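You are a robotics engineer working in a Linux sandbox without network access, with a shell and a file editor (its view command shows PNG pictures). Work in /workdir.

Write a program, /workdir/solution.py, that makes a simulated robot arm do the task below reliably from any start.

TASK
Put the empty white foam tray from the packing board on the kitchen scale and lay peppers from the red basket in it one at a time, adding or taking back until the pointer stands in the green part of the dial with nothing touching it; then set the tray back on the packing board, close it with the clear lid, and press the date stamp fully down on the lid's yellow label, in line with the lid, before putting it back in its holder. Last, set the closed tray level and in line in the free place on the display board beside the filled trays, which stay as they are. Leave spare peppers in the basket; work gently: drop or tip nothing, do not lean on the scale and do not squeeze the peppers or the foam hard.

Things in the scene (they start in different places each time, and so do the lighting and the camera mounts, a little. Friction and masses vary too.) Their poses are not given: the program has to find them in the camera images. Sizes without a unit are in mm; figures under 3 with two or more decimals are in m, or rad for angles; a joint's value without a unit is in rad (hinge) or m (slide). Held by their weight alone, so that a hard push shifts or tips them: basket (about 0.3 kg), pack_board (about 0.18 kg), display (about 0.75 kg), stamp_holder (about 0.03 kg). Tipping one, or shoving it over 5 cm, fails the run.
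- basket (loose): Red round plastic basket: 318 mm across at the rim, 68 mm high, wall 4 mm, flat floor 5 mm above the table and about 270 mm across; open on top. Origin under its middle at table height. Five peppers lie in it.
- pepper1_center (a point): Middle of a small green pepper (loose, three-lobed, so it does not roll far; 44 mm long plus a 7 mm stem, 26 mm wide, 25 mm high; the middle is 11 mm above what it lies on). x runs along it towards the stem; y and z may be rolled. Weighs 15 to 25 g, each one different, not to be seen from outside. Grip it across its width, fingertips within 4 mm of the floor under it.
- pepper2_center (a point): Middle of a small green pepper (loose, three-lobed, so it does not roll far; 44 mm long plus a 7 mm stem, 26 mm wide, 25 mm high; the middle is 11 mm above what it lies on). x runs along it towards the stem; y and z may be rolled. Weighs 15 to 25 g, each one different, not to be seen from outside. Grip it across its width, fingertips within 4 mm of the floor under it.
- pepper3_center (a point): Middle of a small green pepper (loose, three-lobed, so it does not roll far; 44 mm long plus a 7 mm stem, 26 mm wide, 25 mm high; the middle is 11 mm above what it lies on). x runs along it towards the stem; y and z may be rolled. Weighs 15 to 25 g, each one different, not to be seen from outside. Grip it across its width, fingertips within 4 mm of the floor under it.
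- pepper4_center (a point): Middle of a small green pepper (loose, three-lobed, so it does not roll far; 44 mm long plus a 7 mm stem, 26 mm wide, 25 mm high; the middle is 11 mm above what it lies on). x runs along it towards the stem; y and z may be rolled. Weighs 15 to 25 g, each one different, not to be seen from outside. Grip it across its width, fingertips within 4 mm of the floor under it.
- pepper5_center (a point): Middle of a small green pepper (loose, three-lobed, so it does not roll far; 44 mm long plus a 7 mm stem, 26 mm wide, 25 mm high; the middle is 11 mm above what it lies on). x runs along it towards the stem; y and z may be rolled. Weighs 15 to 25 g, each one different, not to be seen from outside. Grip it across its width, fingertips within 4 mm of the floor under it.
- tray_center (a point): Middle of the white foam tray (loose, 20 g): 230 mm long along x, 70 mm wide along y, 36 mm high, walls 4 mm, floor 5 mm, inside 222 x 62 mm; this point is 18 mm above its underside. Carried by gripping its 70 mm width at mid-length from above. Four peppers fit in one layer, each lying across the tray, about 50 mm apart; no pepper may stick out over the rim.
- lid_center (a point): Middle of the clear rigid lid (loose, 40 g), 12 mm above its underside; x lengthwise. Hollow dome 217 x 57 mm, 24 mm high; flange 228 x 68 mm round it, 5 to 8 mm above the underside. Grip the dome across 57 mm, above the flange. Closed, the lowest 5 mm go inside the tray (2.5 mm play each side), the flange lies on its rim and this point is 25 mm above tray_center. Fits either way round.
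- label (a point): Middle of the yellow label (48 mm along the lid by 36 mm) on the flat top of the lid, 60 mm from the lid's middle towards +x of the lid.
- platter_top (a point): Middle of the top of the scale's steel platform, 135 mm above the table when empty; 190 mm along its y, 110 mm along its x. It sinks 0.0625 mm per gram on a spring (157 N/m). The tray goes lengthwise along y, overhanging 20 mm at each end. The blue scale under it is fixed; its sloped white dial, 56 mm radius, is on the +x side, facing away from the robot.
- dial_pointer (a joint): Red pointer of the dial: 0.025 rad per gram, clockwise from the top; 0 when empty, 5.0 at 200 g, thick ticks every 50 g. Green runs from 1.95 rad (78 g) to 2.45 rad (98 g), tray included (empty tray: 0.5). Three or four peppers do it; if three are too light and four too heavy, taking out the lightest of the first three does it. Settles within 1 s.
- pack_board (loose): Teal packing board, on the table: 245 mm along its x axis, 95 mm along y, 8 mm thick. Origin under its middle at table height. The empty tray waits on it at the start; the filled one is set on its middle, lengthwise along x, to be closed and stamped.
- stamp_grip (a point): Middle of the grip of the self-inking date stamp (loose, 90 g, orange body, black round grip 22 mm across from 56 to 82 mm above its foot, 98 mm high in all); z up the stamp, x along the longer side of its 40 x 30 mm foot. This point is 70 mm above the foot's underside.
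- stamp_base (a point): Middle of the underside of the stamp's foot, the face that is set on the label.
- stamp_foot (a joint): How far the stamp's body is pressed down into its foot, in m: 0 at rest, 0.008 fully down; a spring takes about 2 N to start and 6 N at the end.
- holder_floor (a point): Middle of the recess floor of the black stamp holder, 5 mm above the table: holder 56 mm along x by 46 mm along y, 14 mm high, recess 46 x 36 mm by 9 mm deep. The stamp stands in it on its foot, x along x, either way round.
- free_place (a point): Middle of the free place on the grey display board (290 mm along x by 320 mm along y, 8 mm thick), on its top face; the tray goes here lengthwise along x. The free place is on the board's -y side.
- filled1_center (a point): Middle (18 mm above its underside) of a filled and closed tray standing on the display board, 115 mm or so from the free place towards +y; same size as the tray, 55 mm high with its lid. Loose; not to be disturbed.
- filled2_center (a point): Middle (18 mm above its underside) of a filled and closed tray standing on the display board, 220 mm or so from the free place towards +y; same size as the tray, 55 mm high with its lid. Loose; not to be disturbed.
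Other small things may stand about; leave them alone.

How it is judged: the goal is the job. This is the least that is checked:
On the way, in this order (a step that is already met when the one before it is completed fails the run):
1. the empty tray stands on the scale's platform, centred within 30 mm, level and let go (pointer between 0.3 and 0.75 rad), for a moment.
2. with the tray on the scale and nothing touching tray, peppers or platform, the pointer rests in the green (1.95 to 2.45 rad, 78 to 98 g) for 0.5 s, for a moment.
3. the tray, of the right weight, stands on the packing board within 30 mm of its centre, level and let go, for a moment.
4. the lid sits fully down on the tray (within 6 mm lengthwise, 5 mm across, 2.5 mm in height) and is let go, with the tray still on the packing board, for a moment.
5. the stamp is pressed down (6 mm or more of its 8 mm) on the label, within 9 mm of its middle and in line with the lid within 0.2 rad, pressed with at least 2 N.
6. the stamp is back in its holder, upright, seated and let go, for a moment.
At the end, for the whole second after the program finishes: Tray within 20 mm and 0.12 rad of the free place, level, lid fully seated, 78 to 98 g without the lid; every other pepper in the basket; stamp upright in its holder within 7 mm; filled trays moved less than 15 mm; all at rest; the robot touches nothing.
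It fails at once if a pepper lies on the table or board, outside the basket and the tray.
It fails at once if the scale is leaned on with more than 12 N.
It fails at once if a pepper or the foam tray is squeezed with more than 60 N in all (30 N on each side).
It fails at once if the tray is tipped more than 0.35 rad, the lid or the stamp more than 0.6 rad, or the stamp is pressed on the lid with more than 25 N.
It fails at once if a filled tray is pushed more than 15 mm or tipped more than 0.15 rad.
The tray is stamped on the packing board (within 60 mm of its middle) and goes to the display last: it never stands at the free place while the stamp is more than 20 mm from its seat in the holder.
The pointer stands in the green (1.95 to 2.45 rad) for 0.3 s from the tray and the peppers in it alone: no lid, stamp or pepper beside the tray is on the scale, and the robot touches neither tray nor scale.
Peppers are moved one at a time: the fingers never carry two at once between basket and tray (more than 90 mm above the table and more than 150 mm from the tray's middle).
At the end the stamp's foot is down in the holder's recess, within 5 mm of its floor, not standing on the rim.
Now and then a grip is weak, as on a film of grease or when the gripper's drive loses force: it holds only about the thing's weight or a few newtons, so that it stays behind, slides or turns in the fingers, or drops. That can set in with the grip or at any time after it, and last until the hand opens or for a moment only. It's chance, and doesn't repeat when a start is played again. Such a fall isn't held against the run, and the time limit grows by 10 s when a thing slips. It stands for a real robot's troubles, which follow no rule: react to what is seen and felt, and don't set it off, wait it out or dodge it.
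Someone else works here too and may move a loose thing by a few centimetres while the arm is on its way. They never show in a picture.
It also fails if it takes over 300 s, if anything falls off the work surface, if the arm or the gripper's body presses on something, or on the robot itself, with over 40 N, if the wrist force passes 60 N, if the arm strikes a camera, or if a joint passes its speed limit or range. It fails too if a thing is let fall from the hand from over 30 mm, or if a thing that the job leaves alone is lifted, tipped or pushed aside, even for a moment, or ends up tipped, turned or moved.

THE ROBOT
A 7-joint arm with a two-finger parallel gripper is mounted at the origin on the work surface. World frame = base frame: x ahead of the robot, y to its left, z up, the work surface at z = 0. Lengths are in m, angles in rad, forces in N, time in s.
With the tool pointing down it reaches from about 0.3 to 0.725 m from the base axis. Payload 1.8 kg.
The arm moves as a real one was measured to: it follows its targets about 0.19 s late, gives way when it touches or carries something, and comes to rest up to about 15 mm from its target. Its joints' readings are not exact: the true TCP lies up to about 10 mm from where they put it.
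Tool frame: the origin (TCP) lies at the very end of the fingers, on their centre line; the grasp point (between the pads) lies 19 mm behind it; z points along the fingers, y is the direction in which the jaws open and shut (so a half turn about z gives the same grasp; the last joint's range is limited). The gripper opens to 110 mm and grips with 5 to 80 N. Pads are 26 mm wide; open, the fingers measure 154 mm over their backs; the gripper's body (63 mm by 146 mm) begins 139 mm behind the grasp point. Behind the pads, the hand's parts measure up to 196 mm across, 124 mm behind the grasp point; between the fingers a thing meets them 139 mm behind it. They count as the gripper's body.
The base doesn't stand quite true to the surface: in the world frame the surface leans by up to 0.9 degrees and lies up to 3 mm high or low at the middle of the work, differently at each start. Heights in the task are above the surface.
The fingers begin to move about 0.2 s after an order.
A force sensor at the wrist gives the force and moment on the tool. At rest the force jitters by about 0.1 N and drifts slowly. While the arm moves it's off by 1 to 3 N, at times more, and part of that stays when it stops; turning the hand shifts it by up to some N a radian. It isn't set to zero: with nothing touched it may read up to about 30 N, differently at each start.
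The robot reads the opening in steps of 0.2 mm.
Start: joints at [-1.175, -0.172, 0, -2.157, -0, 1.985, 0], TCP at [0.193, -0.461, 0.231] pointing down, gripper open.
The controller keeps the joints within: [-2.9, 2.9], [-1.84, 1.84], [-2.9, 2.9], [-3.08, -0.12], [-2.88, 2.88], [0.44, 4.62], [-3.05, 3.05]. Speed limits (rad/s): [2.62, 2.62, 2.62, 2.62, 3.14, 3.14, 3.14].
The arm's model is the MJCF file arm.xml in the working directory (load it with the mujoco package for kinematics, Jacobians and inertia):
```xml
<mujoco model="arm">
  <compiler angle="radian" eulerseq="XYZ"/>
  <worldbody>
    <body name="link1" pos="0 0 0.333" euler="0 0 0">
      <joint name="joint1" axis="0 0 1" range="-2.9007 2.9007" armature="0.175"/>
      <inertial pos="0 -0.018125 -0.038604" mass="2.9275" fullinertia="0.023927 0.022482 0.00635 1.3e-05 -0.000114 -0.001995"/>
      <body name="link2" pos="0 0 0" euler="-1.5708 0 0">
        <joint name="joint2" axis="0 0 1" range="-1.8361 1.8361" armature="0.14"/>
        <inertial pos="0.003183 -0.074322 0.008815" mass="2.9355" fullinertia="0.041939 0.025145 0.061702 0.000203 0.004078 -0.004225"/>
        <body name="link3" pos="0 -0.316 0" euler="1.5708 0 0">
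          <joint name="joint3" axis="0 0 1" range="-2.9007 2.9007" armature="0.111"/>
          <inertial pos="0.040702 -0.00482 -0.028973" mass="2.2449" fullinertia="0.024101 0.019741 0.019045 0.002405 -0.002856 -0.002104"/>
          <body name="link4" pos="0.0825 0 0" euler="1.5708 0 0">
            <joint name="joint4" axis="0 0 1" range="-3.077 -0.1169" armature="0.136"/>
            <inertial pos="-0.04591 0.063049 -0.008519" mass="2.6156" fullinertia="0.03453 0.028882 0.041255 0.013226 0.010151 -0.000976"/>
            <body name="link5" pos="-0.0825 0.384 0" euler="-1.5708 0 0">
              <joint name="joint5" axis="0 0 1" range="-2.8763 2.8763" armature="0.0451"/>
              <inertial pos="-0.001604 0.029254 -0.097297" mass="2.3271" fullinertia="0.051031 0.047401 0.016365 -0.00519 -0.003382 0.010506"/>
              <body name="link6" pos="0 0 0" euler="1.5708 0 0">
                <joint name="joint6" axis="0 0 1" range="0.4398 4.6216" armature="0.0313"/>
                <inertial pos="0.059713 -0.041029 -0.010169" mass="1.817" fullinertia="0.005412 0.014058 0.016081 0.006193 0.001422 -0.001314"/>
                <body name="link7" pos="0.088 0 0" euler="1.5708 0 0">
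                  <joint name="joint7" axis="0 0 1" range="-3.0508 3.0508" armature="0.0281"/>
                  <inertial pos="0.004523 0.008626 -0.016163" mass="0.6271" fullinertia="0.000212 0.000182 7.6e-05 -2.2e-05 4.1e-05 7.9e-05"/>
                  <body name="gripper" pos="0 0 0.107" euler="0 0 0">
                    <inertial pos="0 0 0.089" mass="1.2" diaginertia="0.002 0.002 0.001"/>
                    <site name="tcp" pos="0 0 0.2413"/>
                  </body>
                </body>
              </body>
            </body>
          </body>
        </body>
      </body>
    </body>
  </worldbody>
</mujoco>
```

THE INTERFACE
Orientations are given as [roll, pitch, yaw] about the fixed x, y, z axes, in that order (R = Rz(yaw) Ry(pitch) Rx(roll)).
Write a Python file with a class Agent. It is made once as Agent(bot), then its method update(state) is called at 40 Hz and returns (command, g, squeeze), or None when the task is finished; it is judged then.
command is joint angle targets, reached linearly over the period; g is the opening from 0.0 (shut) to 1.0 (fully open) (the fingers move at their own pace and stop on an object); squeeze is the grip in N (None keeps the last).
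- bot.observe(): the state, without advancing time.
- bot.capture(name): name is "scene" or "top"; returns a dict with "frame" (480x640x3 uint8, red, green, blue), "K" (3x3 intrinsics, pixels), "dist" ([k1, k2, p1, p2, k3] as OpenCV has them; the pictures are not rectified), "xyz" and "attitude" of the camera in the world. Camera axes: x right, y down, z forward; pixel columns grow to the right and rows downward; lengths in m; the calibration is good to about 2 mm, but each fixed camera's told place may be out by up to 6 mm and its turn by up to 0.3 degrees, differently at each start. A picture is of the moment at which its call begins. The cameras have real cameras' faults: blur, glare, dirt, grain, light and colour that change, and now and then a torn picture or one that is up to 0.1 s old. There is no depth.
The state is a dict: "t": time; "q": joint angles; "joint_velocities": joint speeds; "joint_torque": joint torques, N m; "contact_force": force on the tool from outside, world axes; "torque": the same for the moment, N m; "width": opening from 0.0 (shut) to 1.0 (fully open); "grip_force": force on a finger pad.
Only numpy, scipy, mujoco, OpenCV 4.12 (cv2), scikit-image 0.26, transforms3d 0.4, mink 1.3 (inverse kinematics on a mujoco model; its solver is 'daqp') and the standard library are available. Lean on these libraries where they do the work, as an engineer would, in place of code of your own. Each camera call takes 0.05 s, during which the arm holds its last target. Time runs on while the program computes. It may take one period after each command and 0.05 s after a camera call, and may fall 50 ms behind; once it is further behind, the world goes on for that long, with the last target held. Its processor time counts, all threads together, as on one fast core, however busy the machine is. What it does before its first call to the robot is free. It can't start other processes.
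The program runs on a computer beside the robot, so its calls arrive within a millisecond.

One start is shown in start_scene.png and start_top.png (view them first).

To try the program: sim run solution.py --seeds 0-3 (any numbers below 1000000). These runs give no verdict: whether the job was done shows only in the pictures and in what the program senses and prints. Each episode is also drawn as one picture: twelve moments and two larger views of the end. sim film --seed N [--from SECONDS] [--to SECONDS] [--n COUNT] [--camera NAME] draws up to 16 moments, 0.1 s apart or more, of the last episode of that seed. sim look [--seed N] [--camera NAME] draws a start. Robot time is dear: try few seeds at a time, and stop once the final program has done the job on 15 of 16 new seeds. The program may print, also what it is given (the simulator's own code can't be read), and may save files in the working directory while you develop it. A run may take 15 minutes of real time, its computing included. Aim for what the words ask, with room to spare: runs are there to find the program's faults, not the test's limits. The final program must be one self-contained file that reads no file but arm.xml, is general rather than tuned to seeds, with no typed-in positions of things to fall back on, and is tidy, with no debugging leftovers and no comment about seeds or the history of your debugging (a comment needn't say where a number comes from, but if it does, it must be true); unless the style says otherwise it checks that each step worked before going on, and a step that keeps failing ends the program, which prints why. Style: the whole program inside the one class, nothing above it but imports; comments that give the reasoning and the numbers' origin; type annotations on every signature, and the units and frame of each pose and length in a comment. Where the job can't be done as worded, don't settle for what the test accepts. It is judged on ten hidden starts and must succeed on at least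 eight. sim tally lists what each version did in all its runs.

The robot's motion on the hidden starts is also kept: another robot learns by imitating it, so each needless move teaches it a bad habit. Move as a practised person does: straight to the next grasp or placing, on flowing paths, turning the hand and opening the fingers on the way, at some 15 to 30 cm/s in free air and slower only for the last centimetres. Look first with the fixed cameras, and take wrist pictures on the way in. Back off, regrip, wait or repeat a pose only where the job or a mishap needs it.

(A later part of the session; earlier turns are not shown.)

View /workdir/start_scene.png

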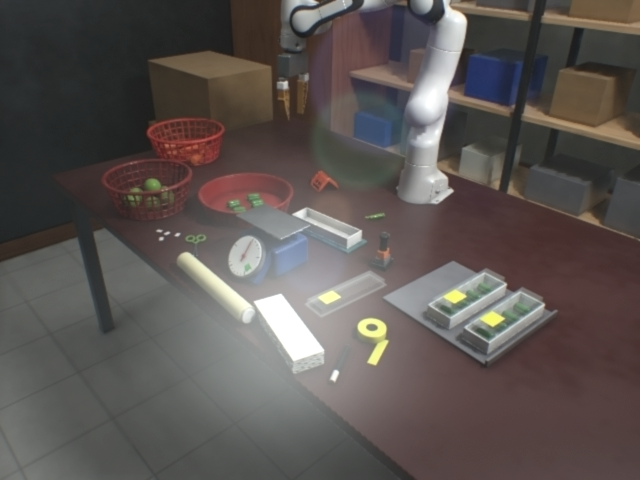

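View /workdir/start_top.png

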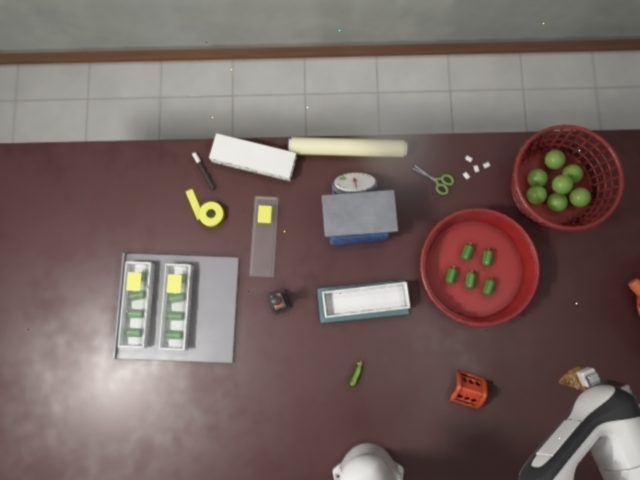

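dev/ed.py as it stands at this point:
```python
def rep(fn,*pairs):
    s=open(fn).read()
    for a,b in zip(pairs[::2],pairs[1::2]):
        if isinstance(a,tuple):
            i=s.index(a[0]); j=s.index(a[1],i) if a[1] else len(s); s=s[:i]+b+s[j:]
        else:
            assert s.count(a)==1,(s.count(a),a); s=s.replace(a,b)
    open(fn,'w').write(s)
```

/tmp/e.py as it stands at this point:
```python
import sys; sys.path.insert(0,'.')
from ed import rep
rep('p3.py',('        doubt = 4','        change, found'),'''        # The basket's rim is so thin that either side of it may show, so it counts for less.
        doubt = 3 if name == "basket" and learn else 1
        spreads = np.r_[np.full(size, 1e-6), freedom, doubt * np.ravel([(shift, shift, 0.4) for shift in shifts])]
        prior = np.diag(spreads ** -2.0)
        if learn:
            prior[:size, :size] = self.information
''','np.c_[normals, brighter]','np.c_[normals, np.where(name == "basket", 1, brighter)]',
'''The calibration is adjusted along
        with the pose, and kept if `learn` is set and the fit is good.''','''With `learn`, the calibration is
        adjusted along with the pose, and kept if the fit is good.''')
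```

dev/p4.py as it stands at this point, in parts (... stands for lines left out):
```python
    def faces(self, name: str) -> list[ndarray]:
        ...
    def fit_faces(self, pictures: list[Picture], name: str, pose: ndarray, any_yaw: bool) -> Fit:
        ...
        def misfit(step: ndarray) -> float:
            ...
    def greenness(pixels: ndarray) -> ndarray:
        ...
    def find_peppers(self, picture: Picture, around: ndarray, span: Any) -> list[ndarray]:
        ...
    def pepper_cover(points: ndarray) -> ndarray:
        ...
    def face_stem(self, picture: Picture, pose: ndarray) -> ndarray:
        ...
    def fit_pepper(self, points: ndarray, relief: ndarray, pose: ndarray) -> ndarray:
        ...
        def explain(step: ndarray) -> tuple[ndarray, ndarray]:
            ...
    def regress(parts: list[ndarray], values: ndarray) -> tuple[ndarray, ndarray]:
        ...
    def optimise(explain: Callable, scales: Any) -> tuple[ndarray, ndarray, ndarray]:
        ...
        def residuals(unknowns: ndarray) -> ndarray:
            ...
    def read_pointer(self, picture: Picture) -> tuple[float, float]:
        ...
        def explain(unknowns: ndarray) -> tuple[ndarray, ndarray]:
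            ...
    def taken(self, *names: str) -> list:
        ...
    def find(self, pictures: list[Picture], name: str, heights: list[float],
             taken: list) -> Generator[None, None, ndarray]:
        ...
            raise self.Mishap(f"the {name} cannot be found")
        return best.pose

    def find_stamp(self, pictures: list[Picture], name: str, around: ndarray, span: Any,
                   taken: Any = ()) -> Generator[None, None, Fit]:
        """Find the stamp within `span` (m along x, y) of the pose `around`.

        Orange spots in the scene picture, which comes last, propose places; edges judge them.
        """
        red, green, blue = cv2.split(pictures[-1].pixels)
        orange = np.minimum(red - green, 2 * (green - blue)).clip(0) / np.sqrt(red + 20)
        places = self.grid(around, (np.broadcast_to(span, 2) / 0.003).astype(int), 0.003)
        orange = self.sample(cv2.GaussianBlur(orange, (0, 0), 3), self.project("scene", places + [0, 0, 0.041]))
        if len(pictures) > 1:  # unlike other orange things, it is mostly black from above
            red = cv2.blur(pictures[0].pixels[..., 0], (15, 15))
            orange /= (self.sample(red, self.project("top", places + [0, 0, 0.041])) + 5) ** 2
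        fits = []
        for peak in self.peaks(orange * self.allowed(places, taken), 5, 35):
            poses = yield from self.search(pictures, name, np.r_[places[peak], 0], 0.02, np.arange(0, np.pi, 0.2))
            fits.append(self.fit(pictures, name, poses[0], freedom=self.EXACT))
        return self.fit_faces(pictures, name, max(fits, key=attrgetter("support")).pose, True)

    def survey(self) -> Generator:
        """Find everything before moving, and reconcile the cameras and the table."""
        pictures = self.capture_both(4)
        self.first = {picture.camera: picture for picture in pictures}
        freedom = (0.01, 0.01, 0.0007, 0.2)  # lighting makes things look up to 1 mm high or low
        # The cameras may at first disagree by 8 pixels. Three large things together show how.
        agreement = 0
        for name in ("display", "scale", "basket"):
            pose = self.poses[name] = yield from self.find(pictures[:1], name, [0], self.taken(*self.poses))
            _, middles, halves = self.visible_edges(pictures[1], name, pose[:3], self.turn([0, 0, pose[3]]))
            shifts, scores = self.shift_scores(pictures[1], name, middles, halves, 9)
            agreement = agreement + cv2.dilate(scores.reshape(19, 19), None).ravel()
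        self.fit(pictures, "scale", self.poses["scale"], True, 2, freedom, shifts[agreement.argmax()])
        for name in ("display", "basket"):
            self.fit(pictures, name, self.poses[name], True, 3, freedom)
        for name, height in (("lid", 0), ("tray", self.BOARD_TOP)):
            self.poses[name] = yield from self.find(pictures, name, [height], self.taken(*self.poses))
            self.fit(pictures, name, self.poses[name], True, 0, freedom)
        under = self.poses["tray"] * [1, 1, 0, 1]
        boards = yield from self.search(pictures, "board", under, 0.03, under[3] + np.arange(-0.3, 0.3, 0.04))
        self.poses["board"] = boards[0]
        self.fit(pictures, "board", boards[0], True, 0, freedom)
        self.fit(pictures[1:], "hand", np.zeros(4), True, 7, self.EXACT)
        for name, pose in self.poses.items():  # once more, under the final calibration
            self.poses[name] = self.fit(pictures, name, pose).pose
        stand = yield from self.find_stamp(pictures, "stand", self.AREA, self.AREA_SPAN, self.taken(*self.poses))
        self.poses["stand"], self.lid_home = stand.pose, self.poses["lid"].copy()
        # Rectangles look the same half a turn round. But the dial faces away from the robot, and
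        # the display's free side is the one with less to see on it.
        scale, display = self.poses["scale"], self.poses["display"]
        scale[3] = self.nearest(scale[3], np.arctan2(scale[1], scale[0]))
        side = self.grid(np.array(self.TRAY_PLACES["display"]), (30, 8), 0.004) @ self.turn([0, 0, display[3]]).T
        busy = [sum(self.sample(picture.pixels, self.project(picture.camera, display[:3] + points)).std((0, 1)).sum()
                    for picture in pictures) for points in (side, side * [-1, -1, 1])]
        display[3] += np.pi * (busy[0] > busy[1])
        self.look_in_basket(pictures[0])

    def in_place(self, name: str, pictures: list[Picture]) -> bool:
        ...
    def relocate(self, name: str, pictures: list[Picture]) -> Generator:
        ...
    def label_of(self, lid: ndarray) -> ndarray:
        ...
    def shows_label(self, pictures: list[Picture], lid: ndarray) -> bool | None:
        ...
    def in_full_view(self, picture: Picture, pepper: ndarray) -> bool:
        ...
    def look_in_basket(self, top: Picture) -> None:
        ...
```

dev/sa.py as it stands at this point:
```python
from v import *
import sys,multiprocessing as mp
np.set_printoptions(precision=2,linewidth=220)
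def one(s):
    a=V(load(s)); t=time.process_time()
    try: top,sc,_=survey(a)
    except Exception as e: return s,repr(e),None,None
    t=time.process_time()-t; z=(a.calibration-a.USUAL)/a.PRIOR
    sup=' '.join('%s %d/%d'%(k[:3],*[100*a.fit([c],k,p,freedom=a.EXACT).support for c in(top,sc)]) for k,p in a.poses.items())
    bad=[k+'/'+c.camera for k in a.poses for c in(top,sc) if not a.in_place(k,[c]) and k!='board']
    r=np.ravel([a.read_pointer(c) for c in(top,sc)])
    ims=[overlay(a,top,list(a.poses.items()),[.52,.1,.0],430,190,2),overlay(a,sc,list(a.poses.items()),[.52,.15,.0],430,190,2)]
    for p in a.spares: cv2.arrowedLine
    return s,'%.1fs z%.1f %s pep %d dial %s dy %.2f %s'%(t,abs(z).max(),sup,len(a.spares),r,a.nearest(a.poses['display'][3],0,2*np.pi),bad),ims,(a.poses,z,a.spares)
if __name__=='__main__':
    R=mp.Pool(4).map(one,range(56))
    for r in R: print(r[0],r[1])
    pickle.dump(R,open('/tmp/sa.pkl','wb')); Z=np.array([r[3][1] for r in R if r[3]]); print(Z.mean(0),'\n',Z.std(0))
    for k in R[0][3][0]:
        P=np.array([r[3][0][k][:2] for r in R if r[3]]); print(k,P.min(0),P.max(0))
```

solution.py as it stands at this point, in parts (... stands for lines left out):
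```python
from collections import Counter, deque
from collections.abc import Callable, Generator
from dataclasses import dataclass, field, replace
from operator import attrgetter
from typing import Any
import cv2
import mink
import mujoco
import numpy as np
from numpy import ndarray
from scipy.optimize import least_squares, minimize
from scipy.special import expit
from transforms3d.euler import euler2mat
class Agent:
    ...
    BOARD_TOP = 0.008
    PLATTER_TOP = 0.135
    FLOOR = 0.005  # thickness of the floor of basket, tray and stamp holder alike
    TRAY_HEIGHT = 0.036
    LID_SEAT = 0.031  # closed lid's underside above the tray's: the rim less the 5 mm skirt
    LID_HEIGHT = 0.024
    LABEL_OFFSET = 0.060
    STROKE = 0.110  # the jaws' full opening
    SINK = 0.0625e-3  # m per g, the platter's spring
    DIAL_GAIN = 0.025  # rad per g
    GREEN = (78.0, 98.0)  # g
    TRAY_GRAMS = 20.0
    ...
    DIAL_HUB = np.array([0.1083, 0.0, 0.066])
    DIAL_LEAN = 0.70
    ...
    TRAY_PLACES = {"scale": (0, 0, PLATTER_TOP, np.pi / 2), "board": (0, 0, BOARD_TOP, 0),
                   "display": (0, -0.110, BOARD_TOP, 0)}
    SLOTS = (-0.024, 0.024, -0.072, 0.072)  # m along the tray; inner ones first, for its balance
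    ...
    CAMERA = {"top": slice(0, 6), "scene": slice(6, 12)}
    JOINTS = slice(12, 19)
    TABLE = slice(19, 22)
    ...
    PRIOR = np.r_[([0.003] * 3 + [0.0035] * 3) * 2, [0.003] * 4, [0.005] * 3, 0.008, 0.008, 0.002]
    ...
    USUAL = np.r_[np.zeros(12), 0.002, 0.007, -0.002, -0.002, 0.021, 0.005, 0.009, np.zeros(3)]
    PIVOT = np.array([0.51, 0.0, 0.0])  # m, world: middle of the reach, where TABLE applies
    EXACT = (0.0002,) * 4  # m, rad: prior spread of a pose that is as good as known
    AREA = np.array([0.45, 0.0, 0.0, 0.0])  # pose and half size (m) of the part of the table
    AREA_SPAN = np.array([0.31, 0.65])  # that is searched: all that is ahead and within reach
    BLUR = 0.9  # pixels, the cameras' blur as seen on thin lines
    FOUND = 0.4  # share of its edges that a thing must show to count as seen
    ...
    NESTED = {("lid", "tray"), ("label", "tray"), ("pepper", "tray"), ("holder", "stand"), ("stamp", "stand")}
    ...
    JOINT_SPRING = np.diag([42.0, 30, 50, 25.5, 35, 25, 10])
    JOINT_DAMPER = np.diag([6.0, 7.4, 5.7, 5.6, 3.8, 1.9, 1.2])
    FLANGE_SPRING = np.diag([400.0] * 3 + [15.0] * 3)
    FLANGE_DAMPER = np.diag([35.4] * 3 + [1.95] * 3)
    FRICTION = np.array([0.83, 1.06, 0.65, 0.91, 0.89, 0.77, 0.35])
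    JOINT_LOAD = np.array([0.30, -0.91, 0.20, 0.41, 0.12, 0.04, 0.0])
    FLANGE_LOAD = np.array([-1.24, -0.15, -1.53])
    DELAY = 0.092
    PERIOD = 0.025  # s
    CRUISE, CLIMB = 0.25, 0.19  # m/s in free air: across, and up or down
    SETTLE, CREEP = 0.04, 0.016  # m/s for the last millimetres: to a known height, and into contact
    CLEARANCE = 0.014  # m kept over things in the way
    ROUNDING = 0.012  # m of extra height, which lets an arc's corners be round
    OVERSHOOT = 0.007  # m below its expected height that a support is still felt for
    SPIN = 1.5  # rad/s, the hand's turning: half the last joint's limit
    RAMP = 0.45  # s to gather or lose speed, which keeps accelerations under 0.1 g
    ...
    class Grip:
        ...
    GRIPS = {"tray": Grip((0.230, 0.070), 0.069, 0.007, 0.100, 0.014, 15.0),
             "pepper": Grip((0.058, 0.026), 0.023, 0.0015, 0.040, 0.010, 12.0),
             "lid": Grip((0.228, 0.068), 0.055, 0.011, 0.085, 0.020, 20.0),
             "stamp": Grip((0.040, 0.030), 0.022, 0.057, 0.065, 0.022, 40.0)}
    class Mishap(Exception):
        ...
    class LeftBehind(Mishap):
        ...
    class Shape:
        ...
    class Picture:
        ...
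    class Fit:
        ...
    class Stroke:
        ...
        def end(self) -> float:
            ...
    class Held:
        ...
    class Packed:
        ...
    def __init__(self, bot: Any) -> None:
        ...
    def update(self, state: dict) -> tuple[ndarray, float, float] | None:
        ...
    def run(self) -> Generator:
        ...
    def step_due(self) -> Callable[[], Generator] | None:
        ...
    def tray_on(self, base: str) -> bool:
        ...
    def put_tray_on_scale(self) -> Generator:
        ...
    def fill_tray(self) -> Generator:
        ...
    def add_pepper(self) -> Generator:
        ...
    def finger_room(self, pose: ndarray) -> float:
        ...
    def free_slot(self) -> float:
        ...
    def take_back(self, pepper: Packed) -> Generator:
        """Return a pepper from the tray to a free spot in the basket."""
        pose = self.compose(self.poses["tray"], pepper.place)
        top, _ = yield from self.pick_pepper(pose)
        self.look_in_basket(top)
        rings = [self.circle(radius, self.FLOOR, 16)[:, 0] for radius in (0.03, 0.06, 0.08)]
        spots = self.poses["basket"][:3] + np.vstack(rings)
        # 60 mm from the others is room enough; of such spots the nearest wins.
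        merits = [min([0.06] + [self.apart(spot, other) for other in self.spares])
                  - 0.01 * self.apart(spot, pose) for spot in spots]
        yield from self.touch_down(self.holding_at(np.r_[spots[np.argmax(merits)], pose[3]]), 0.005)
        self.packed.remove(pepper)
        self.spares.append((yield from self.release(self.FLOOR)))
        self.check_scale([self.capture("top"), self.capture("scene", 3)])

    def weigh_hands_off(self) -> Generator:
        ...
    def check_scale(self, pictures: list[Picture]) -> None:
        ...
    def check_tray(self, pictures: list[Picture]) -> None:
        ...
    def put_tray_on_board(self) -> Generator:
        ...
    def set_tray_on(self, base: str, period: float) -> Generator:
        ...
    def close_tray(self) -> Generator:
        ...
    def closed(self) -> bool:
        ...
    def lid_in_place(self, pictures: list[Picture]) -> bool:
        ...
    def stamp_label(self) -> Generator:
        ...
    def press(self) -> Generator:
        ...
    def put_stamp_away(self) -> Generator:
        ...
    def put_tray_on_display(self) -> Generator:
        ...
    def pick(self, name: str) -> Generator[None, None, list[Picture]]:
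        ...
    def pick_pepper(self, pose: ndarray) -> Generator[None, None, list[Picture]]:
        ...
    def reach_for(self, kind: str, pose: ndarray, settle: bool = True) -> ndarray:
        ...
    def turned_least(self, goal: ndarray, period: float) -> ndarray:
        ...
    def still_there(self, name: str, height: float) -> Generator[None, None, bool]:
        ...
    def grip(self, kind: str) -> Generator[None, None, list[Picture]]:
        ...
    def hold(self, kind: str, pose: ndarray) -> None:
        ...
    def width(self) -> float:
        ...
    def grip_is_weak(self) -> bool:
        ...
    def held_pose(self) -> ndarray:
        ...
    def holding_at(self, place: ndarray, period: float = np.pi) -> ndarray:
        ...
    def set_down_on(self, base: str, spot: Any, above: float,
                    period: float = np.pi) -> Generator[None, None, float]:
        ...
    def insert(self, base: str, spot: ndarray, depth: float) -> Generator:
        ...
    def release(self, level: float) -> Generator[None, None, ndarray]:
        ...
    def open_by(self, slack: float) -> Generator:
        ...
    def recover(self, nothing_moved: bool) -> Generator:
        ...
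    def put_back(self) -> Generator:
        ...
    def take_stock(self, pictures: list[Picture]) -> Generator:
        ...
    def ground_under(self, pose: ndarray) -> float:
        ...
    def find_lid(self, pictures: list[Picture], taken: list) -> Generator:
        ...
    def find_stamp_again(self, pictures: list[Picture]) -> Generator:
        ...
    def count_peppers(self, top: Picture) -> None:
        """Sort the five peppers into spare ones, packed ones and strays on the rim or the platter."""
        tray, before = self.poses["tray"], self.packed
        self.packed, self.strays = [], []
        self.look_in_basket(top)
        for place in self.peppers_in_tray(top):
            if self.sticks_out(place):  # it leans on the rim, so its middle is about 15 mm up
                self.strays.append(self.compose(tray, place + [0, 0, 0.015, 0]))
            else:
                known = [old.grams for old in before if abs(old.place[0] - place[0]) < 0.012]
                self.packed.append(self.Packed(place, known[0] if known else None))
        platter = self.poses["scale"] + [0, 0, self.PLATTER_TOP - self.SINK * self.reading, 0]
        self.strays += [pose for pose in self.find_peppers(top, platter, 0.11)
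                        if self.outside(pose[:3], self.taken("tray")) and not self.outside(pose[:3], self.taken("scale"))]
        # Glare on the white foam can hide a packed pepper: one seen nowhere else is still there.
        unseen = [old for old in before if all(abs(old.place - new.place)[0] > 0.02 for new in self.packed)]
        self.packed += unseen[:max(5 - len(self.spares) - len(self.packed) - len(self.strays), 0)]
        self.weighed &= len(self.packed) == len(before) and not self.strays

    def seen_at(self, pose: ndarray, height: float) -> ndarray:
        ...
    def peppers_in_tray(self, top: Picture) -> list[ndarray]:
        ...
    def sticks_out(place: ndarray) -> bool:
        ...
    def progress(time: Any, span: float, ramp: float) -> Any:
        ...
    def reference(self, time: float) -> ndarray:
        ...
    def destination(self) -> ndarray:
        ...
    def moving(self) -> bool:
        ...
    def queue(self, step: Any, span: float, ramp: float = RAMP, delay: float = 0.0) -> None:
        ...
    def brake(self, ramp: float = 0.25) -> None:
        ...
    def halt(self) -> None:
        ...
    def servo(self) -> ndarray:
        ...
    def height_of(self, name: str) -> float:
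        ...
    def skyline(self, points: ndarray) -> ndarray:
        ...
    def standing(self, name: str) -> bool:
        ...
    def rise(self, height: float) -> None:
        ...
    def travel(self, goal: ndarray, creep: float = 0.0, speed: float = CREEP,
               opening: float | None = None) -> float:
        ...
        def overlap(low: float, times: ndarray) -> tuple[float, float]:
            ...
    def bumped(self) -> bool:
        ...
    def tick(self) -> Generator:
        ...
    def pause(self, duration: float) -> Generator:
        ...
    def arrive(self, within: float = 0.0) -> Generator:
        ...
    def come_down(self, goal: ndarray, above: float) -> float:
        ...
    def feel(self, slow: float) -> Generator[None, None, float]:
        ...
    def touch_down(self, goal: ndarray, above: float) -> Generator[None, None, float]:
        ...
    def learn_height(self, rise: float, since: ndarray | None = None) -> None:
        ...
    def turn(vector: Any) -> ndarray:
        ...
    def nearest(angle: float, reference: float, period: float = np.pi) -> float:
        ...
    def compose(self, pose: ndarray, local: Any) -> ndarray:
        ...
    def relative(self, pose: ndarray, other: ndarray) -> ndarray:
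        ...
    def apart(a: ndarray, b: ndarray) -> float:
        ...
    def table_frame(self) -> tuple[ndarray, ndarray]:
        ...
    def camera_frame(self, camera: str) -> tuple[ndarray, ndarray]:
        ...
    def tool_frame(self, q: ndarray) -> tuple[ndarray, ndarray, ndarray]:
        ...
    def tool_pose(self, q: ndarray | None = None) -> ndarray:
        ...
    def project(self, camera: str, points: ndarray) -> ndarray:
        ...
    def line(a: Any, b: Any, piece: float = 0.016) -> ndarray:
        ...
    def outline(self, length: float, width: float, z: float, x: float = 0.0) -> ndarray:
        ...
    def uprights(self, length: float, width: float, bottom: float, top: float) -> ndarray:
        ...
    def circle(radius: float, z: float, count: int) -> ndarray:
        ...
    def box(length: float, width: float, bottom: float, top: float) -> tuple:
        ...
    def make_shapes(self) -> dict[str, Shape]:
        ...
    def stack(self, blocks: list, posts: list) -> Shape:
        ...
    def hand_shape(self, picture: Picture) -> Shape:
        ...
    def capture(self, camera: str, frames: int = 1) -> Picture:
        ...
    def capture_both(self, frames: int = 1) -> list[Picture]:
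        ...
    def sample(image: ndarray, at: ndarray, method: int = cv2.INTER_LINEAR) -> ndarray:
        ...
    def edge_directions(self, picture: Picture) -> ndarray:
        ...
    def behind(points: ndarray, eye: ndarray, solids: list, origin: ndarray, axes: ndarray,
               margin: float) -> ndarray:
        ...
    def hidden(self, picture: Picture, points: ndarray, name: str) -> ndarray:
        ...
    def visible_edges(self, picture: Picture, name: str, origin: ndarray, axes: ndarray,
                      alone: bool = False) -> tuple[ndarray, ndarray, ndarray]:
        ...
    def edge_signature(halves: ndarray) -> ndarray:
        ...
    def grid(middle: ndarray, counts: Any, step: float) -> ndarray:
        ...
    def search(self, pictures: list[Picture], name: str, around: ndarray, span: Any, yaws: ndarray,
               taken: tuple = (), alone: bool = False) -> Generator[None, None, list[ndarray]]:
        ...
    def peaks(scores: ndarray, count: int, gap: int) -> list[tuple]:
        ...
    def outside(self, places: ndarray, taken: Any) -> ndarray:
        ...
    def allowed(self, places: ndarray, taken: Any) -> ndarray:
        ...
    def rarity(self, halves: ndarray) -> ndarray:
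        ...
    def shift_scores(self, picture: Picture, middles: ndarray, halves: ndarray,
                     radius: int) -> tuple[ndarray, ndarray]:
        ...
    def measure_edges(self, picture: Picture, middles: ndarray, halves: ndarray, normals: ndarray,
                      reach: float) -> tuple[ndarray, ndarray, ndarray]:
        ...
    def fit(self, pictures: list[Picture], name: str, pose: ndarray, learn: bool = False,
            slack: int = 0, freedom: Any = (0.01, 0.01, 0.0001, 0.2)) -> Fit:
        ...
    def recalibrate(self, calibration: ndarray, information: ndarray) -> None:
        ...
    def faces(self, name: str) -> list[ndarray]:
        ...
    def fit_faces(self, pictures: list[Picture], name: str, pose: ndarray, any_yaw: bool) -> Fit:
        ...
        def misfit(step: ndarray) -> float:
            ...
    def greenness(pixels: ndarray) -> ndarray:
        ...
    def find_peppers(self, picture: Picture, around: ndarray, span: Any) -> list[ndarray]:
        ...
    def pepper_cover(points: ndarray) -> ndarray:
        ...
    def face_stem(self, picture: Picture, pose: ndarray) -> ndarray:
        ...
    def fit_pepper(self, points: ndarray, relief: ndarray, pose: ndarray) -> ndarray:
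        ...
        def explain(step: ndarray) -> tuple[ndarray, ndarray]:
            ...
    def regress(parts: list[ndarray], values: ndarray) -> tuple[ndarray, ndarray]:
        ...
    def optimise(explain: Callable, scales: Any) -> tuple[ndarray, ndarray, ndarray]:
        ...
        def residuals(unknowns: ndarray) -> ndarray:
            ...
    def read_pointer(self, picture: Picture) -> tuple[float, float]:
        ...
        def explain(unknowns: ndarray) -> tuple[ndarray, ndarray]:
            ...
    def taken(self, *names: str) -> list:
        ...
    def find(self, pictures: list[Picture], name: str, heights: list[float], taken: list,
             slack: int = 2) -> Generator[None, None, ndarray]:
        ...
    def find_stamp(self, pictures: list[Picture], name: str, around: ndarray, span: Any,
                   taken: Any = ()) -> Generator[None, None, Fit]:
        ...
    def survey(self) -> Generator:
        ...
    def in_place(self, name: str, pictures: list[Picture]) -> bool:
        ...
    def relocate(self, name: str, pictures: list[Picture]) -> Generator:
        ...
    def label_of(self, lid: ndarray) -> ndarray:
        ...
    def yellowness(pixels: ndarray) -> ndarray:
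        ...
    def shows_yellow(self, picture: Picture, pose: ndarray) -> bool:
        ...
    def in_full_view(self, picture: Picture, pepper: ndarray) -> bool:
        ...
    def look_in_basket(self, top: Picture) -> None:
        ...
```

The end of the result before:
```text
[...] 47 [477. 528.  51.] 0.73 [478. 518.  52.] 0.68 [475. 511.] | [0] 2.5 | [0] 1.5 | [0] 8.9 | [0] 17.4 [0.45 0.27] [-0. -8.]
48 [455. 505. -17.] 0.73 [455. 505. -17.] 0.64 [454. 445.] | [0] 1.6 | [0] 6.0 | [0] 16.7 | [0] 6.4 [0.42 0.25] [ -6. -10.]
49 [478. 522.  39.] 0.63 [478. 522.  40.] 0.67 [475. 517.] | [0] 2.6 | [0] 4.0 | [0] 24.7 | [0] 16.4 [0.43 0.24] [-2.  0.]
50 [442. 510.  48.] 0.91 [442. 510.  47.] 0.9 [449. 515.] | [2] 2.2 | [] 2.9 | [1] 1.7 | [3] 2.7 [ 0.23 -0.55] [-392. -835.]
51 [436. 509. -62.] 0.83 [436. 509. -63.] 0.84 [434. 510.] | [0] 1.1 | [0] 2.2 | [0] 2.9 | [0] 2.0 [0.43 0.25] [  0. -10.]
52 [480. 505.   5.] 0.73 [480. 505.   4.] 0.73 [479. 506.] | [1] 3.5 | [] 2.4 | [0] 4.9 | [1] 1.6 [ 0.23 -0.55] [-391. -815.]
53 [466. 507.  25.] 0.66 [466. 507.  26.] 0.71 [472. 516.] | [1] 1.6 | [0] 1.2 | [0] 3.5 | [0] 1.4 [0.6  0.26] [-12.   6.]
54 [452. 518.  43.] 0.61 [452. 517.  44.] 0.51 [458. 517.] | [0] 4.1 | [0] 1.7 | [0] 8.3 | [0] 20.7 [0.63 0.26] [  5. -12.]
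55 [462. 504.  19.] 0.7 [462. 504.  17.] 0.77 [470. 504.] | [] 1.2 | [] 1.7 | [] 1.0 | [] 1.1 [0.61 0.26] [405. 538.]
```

```bash
cd /workdir/dev && export OMP_NUM_THREADS=1 && cat > /tmp/e.py <<'E'
import sys; sys.path.insert(0,'.')
from ed import rep
rep('p4.py',('        Orange spots in the scene','    def survey'),'''        Colours propose places: it has an orange body, yet from above it is mostly black.
        Edges then judge them.
        """
        places = self.grid(around, (np.broadcast_to(span, 2) / 0.003).astype(int), 0.003)
        red = self.sample(pictures[0].pixels, self.project("top", places + [0, 0, 0.025]))[..., 0]
        darkness = np.log((cv2.medianBlur(red.astype(np.uint8), 41) + 8.0) / (red + 8))
        merits = cv2.GaussianBlur(darkness.clip(0, 0.7), (0, 0), 5) ** 2 * self.allowed(places, taken)
        for picture in pictures:
            red, green, blue = cv2.split(self.sample(picture.pixels, self.project(picture.camera, places + [0, 0, 0.04])))
            orange = cv2.GaussianBlur(np.minimum(red - green, 2 * (green - blue)) / (red + 20), (0, 0), 1)
            merits *= cv2.GaussianBlur(cv2.morphologyEx(orange, cv2.MORPH_TOPHAT, np.ones((21, 21))), (0, 0), 3) + 0.02
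        fits = []
        for peak in self.peaks(merits, 4, 25):
            poses = yield from self.search(pictures, name, np.r_[places[peak], 0], 0.024, np.arange(0, np.pi, 0.2))
            for pose in poses:
                seen = self.fit(pictures, name, pose, freedom=(0.0015, 0.0015, 0.0001, 0.1))
                fits.append(self.Fit(seen.pose, seen.support * merits[peak] ** 0.2))
        return self.fit_faces(pictures, name, max(fits, key=attrgetter("support")).pose, True)

''',
('        # The cameras may at first','        for name, height in (("lid"'),'''        # In a picture of hue alone, the display is not mixed up with the white trays on it.
        top, scene = pictures
        hues = replace(top, pixels=top.pixels * 300 / (top.pixels.sum(2, keepdims=True) + 30), grain=1.0)
        # The cameras may at first disagree by 8 pixels. Three large things together show how.
        agreement = 0
        for name, views in (("display", [hues, top]), ("scale", [top]), ("basket", [top])):
            pose = self.poses[name] = yield from self.find(views, name, [0], self.taken(*self.poses))
            _, middles, halves = self.visible_edges(scene, name, pose[:3], self.turn([0, 0, pose[3]]))
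            shifts, scores = self.shift_scores(scene, name, middles, halves, 9)
            agreement = agreement + cv2.dilate(scores.reshape(19, 19), None).ravel()
        self.fit(pictures, "scale", self.poses["scale"], True, 2, freedom, shifts[agreement.argmax()])
        self.fit(pictures, "basket", self.poses["basket"], True, 3, freedom)
        self.poses["display"] = self.fit(pictures, "display", self.poses["display"], True, 4, freedom).pose * [1, 1, 0, 1]
''',
'''        stand = yield from self.find_stamp(pictures, "stand", self.AREA, self.AREA_SPAN, self.taken(*self.poses))
''','''        taken = self.taken(*self.poses) + [(self.poses["scale"], 0.17, 0.11)]  # the dial juts out
        stand = yield from self.find_stamp(pictures, "stand", self.AREA, self.AREA_SPAN, taken)
''','self.look_in_basket(pictures[0])','self.look_in_basket(top)')
rep('sa.py','''    for p in a.spares: cv2.arrowedLine
''','''    ex=[overlay(a,c,[('stand',a.poses['stand'])],a.poses['stand'][:3]+[0,0,.04],34,48,4) for c in(top,sc)]
''','(a.poses,z,a.spares)','(a.poses,z,a.spares,ex)','''    for k in R[0][3][0]:''','''    save('/tmp/c.png',tile([i for r in R if r[3] for i in r[3][3]],14))
    for k in R[0][3][0]:''')
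E
python /tmp/e.py; python sa.py | sed "s/'stand\/[a-z]*',\? \?//g" | sed 's/dial.*dy/dy/'
```

View /tmp/c.png

```text
0 2.1s z2.1 dis 82/79 sca 91/82 bas 94/82 lid 72/69 tra 90/68 boa 77/92 sta 41/57 pep 5 dy 0.03 []
1 1.9s z1.9 dis 81/88 sca 96/78 bas 95/84 lid 93/82 tra 94/70 boa 79/95 sta 52/68 pep 5 dy 0.02 []
2 2.1s z2.7 dis 84/85 sca 83/81 bas 93/90 lid 92/73 tra 90/69 boa 56/88 sta 51/72 pep 5 dy 0.02 []
3 2.0s z2.1 dis 77/79 sca 87/87 bas 93/91 lid 83/74 tra 91/57 boa 81/95 sta 51/58 pep 5 dy -0.04 []
4 2.1s z2.2 dis 76/84 sca 92/90 bas 92/81 lid 82/88 tra 84/62 boa 85/93 sta 54/60 pep 5 dy 0.03 []
5 1.8s z2.0 dis 85/81 sca 90/81 bas 96/78 lid 78/68 tra 89/66 boa 85/89 sta 41/60 pep 5 dy -0.05 []
6 2.0s z1.7 dis 83/84 sca 90/91 bas 88/69 lid 86/68 tra 94/62 boa 80/96 sta 35/58 pep 5 dy 0.06 []
7 2.0s z1.9 dis 79/77 sca 90/84 bas 94/91 lid 82/87 tra 80/79 boa 68/72 sta 49/38 pep 5 dy -0.02 []
8 2.2s z1.0 dis 83/80 sca 89/91 bas 90/47 lid 92/37 tra 91/50 boa 77/88 sta 40/58 pep 5 dy -0.00 []
9 1.9s z1.9 dis 65/84 sca 95/79 bas 90/79 lid 65/88 tra 86/77 boa 93/95 sta 47/53 pep 5 dy -0.03 []
10 2.0s z1.7 dis 85/87 sca 92/67 bas 93/88 lid 82/72 tra 94/68 boa 90/97 sta 47/71 pep 5 dy -0.03 []
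11 2.0s z1.4 dis 75/84 sca 95/88 bas 81/66 lid 82/94 tra 78/76 boa 80/52 sta 38/62 pep 5 dy -0.01 []
12 2.1s z2.1 dis 79/84 sca 91/91 bas 65/64 lid 78/72 tra 79/70 boa 77/76 sta 51/50 pep 5 dy 0.04 []
13 1.9s z1.3 dis 81/86 sca 90/78 bas 93/83 lid 88/76 tra 92/64 boa 81/96 sta 33/52 pep 5 dy 0.04 []
14 2.1s z1.9 dis 80/84 sca 95/83 bas 89/83 lid 92/73 tra 97/67 boa 69/89 sta 47/59 pep 5 dy 0.04 []
15 2.2s z1.5 dis 88/87 sca 92/89 bas 88/80 lid 82/90 tra 84/76 boa 78/94 sta 34/56 pep 5 dy 0.03 []
16 2.0s z2.0 dis 80/82 sca 91/95 bas 75/63 lid 76/84 tra 92/64 boa 80/93 sta 44/66 pep 5 dy 0.02 []
17 2.0s z2.3 dis 77/85 sca 90/83 bas 93/83 lid 71/75 tra 92/71 boa 65/81 sta 37/66 pep 5 dy 0.02 []
18 1.9s z1.5 dis 79/83 sca 90/82 bas 93/71 lid 69/86 tra 74/68 boa 80/90 sta 47/60 pep 5 dy -0.05 []
19 1.9s z1.9 dis 74/88 sca 90/77 bas 69/51 lid 92/71 tra 95/61 boa 59/89 sta 49/61 pep 5 dy -0.05 []
20 1.9s z2.3 dis 71/66 sca 96/97 bas 87/66 lid 82/81 tra 93/75 boa 63/61 sta 38/33 pep 5 dy -0.01 []
21 2.1s z2.2 dis 78/84 sca 96/71 bas 94/90 lid 87/90 tra 94/69 boa 79/92 sta 38/30 pep 5 dy 0.01 []
22 2.1s z1.9 dis 81/85 sca 92/87 bas 93/93 lid 85/78 tra 89/62 boa 60/88 sta 40/63 pep 5 dy 0.02 []
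23 2.0s z2.0 dis 77/85 sca 96/81 bas 92/84 lid 87/86 tra 90/70 boa 90/95 sta 57/58 pep 4 dy -0.02 []
24 2.1s z1.2 dis 88/87 sca 85/88 bas 94/83 lid 93/81 tra 93/73 boa 82/99 sta 47/67 pep 5 dy -0.05 []
25 2.0s z2.9 dis 72/76 sca 91/84 bas 91/79 lid 85/91 tra 91/72 boa 88/95 sta 47/45 pep 5 dy -0.05 []
26 1.9s z1.8 dis 78/81 sca 89/83 bas 93/69 lid 80/92 tra 89/77 boa 73/83 sta 54/62 pep 5 dy 0.02 []
27 2.0s z2.0 dis 82/77 sca 91/93 bas 93/88 lid 88/75 tra 89/64 boa 85/91 sta 42/48 pep 5 dy -0.05 []
28 2.0s z1.1 dis 86/85 sca 96/71 bas 92/84 lid 91/74 tra 92/62 boa 74/94 sta 50/61 pep 5 dy 0.06 []
29 2.1s z2.0 dis 89/82 sca 85/86 bas 96/85 lid 89/70 tra 92/61 boa 88/78 sta 53/41 pep 5 dy -0.06 []
30 1.8s z3.4 dis 47/88 sca 90/88 bas 69/67 lid 88/83 tra 83/60 boa 88/81 sta 53/54 pep 5 dy 0.04 []
31 1.9s z2.5 dis 83/82 sca 88/87 bas 85/57 lid 90/90 tra 85/69 boa 79/88 sta 33/59 pep 5 dy -0.03 []
32 2.0s z2.2 dis 87/89 sca 89/80 bas 93/86 lid 90/71 tra 94/71 boa 81/97 sta 44/66 pep 5 dy 0.06 []
33 2.0s z2.3 dis 76/84 sca 96/87 bas 94/86 lid 88/75 tra 92/72 boa 61/93 sta 47/64 pep 5 dy -0.03 []
34 1.9s z1.8 dis 80/80 sca 88/86 bas 89/79 lid 83/88 tra 89/73 boa 85/90 sta 44/53 pep 5 dy 0.05 []
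35 2.1s z1.9 dis 74/77 sca 93/92 bas 94/86 lid 83/70 tra 86/67 boa 93/85 sta 43/59 pep 5 dy -0.02 []
36 2.1s z1.8 dis 68/79 sca 91/81 bas 92/84 lid 87/80 tra 97/69 boa 84/97 sta 53/60 pep 5 dy -0.02 []
37 2.1s z3.0 dis 79/83 sca 91/77 bas 94/87 lid 69/84 tra 86/75 boa 84/88 sta 36/60 pep 5 dy 0.03 []
38 2.0s z3.2 dis 78/77 sca 94/90 bas 87/78 lid 89/66 tra 84/64 boa 75/89 sta 51/42 pep 5 dy -0.06 []
39 2.0s z1.4 dis 81/84 sca 91/85 bas 89/83 lid 88/93 tra 92/69 boa 89/96 sta 38/53 pep 5 dy -0.03 []
40 2.0s z2.1 dis 81/84 sca 88/71 bas 95/83 lid 74/77 tra 86/77 boa 79/96 sta 43/53 pep 5 dy -0.00 []
41 2.0s z2.0 dis 86/88 sca 93/84 bas 91/88 lid 85/91 tra 82/75 boa 64/92 sta 45/58 pep 5 dy 0.04 []
42 1.9s z1.7 dis 79/81 sca 91/83 bas 94/78 lid 89/77 tra 86/68 boa 86/63 sta 56/57 pep 5 dy -0.04 []
43 2.0s z2.2 dis 82/84 sca 92/82 bas 93/86 lid 84/88 tra 91/72 boa 88/56 sta 53/56 pep 5 dy -0.02 []
44 2.1s z1.8 dis 85/86 sca 92/85 bas 93/84 lid 81/60 tra 92/59 boa 78/95 sta 42/59 pep 5 dy 0.02 []
45 2.0s z2.0 dis 88/85 sca 92/81 bas 95/73 lid 88/77 tra 89/66 boa 75/91 sta 31/51 pep 5 dy -0.02 []
46 2.1s z2.4 dis 81/87 sca 91/77 bas 86/52 lid 91/81 tra 88/75 boa 73/97 sta 42/62 pep 5 dy 0.00 []
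47 2.1s z2.1 dis 74/87 sca 90/85 bas 91/86 lid 92/88 tra 97/76 boa 56/85 sta 32/55 pep 5 dy 0.05 []
48 2.0s z2.5 dis 75/83 sca 85/87 bas 93/81 lid 80/83 tra 87/77 boa 88/88 sta 44/52 pep 5 dy -0.02 []
49 2.1s z2.0 dis 71/78 sca 89/85 bas 91/94 lid 89/73 tra 88/64 boa 68/76 sta 36/35 pep 5 dy 0.05 []
50 2.1s z1.4 dis 87/65 sca 97/96 bas 93/62 lid 95/91 tra 95/65 boa 77/62 sta 13/24 pep 5 dy 0.05 []
51 2.1s z2.1 dis 89/79 sca 92/85 bas 96/77 lid 92/69 tra 96/68 boa 75/93 sta 52/57 pep 5 dy -0.06 []
52 2.0s z1.8 dis 75/80 sca 91/96 bas 73/59 lid 91/91 tra 97/62 boa 91/90 sta 56/47 pep 5 dy 0.00 []
53 2.1s z2.4 dis 80/87 sca 89/87 bas 71/64 lid 87/69 tra 92/61 boa 85/88 sta 53/59 pep 5 dy 0.02 []
54 2.1s z1.8 dis 78/83 sca 93/92 bas 93/66 lid 66/90 tra 90/71 boa 89/83 sta 46/57 pep 5 dy 0.04 []
55 2.2s z2.1 dis 84/82 sca 94/63 bas 95/86 lid 83/71 tra 89/66 boa 87/93 sta 31/52 pep 5 dy 0.02 []
[ 0.87 -1.22  0.51  0.23  0.66 -0.27  0.09  1.02  0.35 -1.22 -0.9  -0.08 -0.22 -0.21 -0.3  -0.12  0.37  0.08 -0.26 -0.66  0.28 -0.42] 
 [0.65 0.92 0.71 0.65 0.64 0.92 0.76 0.81 0.63 0.76 0.72 0.66 0.38 0.52 0.35 0.45 0.56 0.51 0.65 0.97 0.94 0.84]
display [0.42 0.5 ] [0.48 0.52]
scale [ 0.64 -0.01] [0.68 0.05]
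basket [ 0.49 -0.36] [ 0.55 -0.3 ]
lid [0.42 0.23] [0.63 0.29]
tray [ 0.44 -0.01] [0.46 0.04]
board [ 0.44 -0.01] [0.46 0.04]
stand [ 0.21 -0.27] [0.63 0.28]
```

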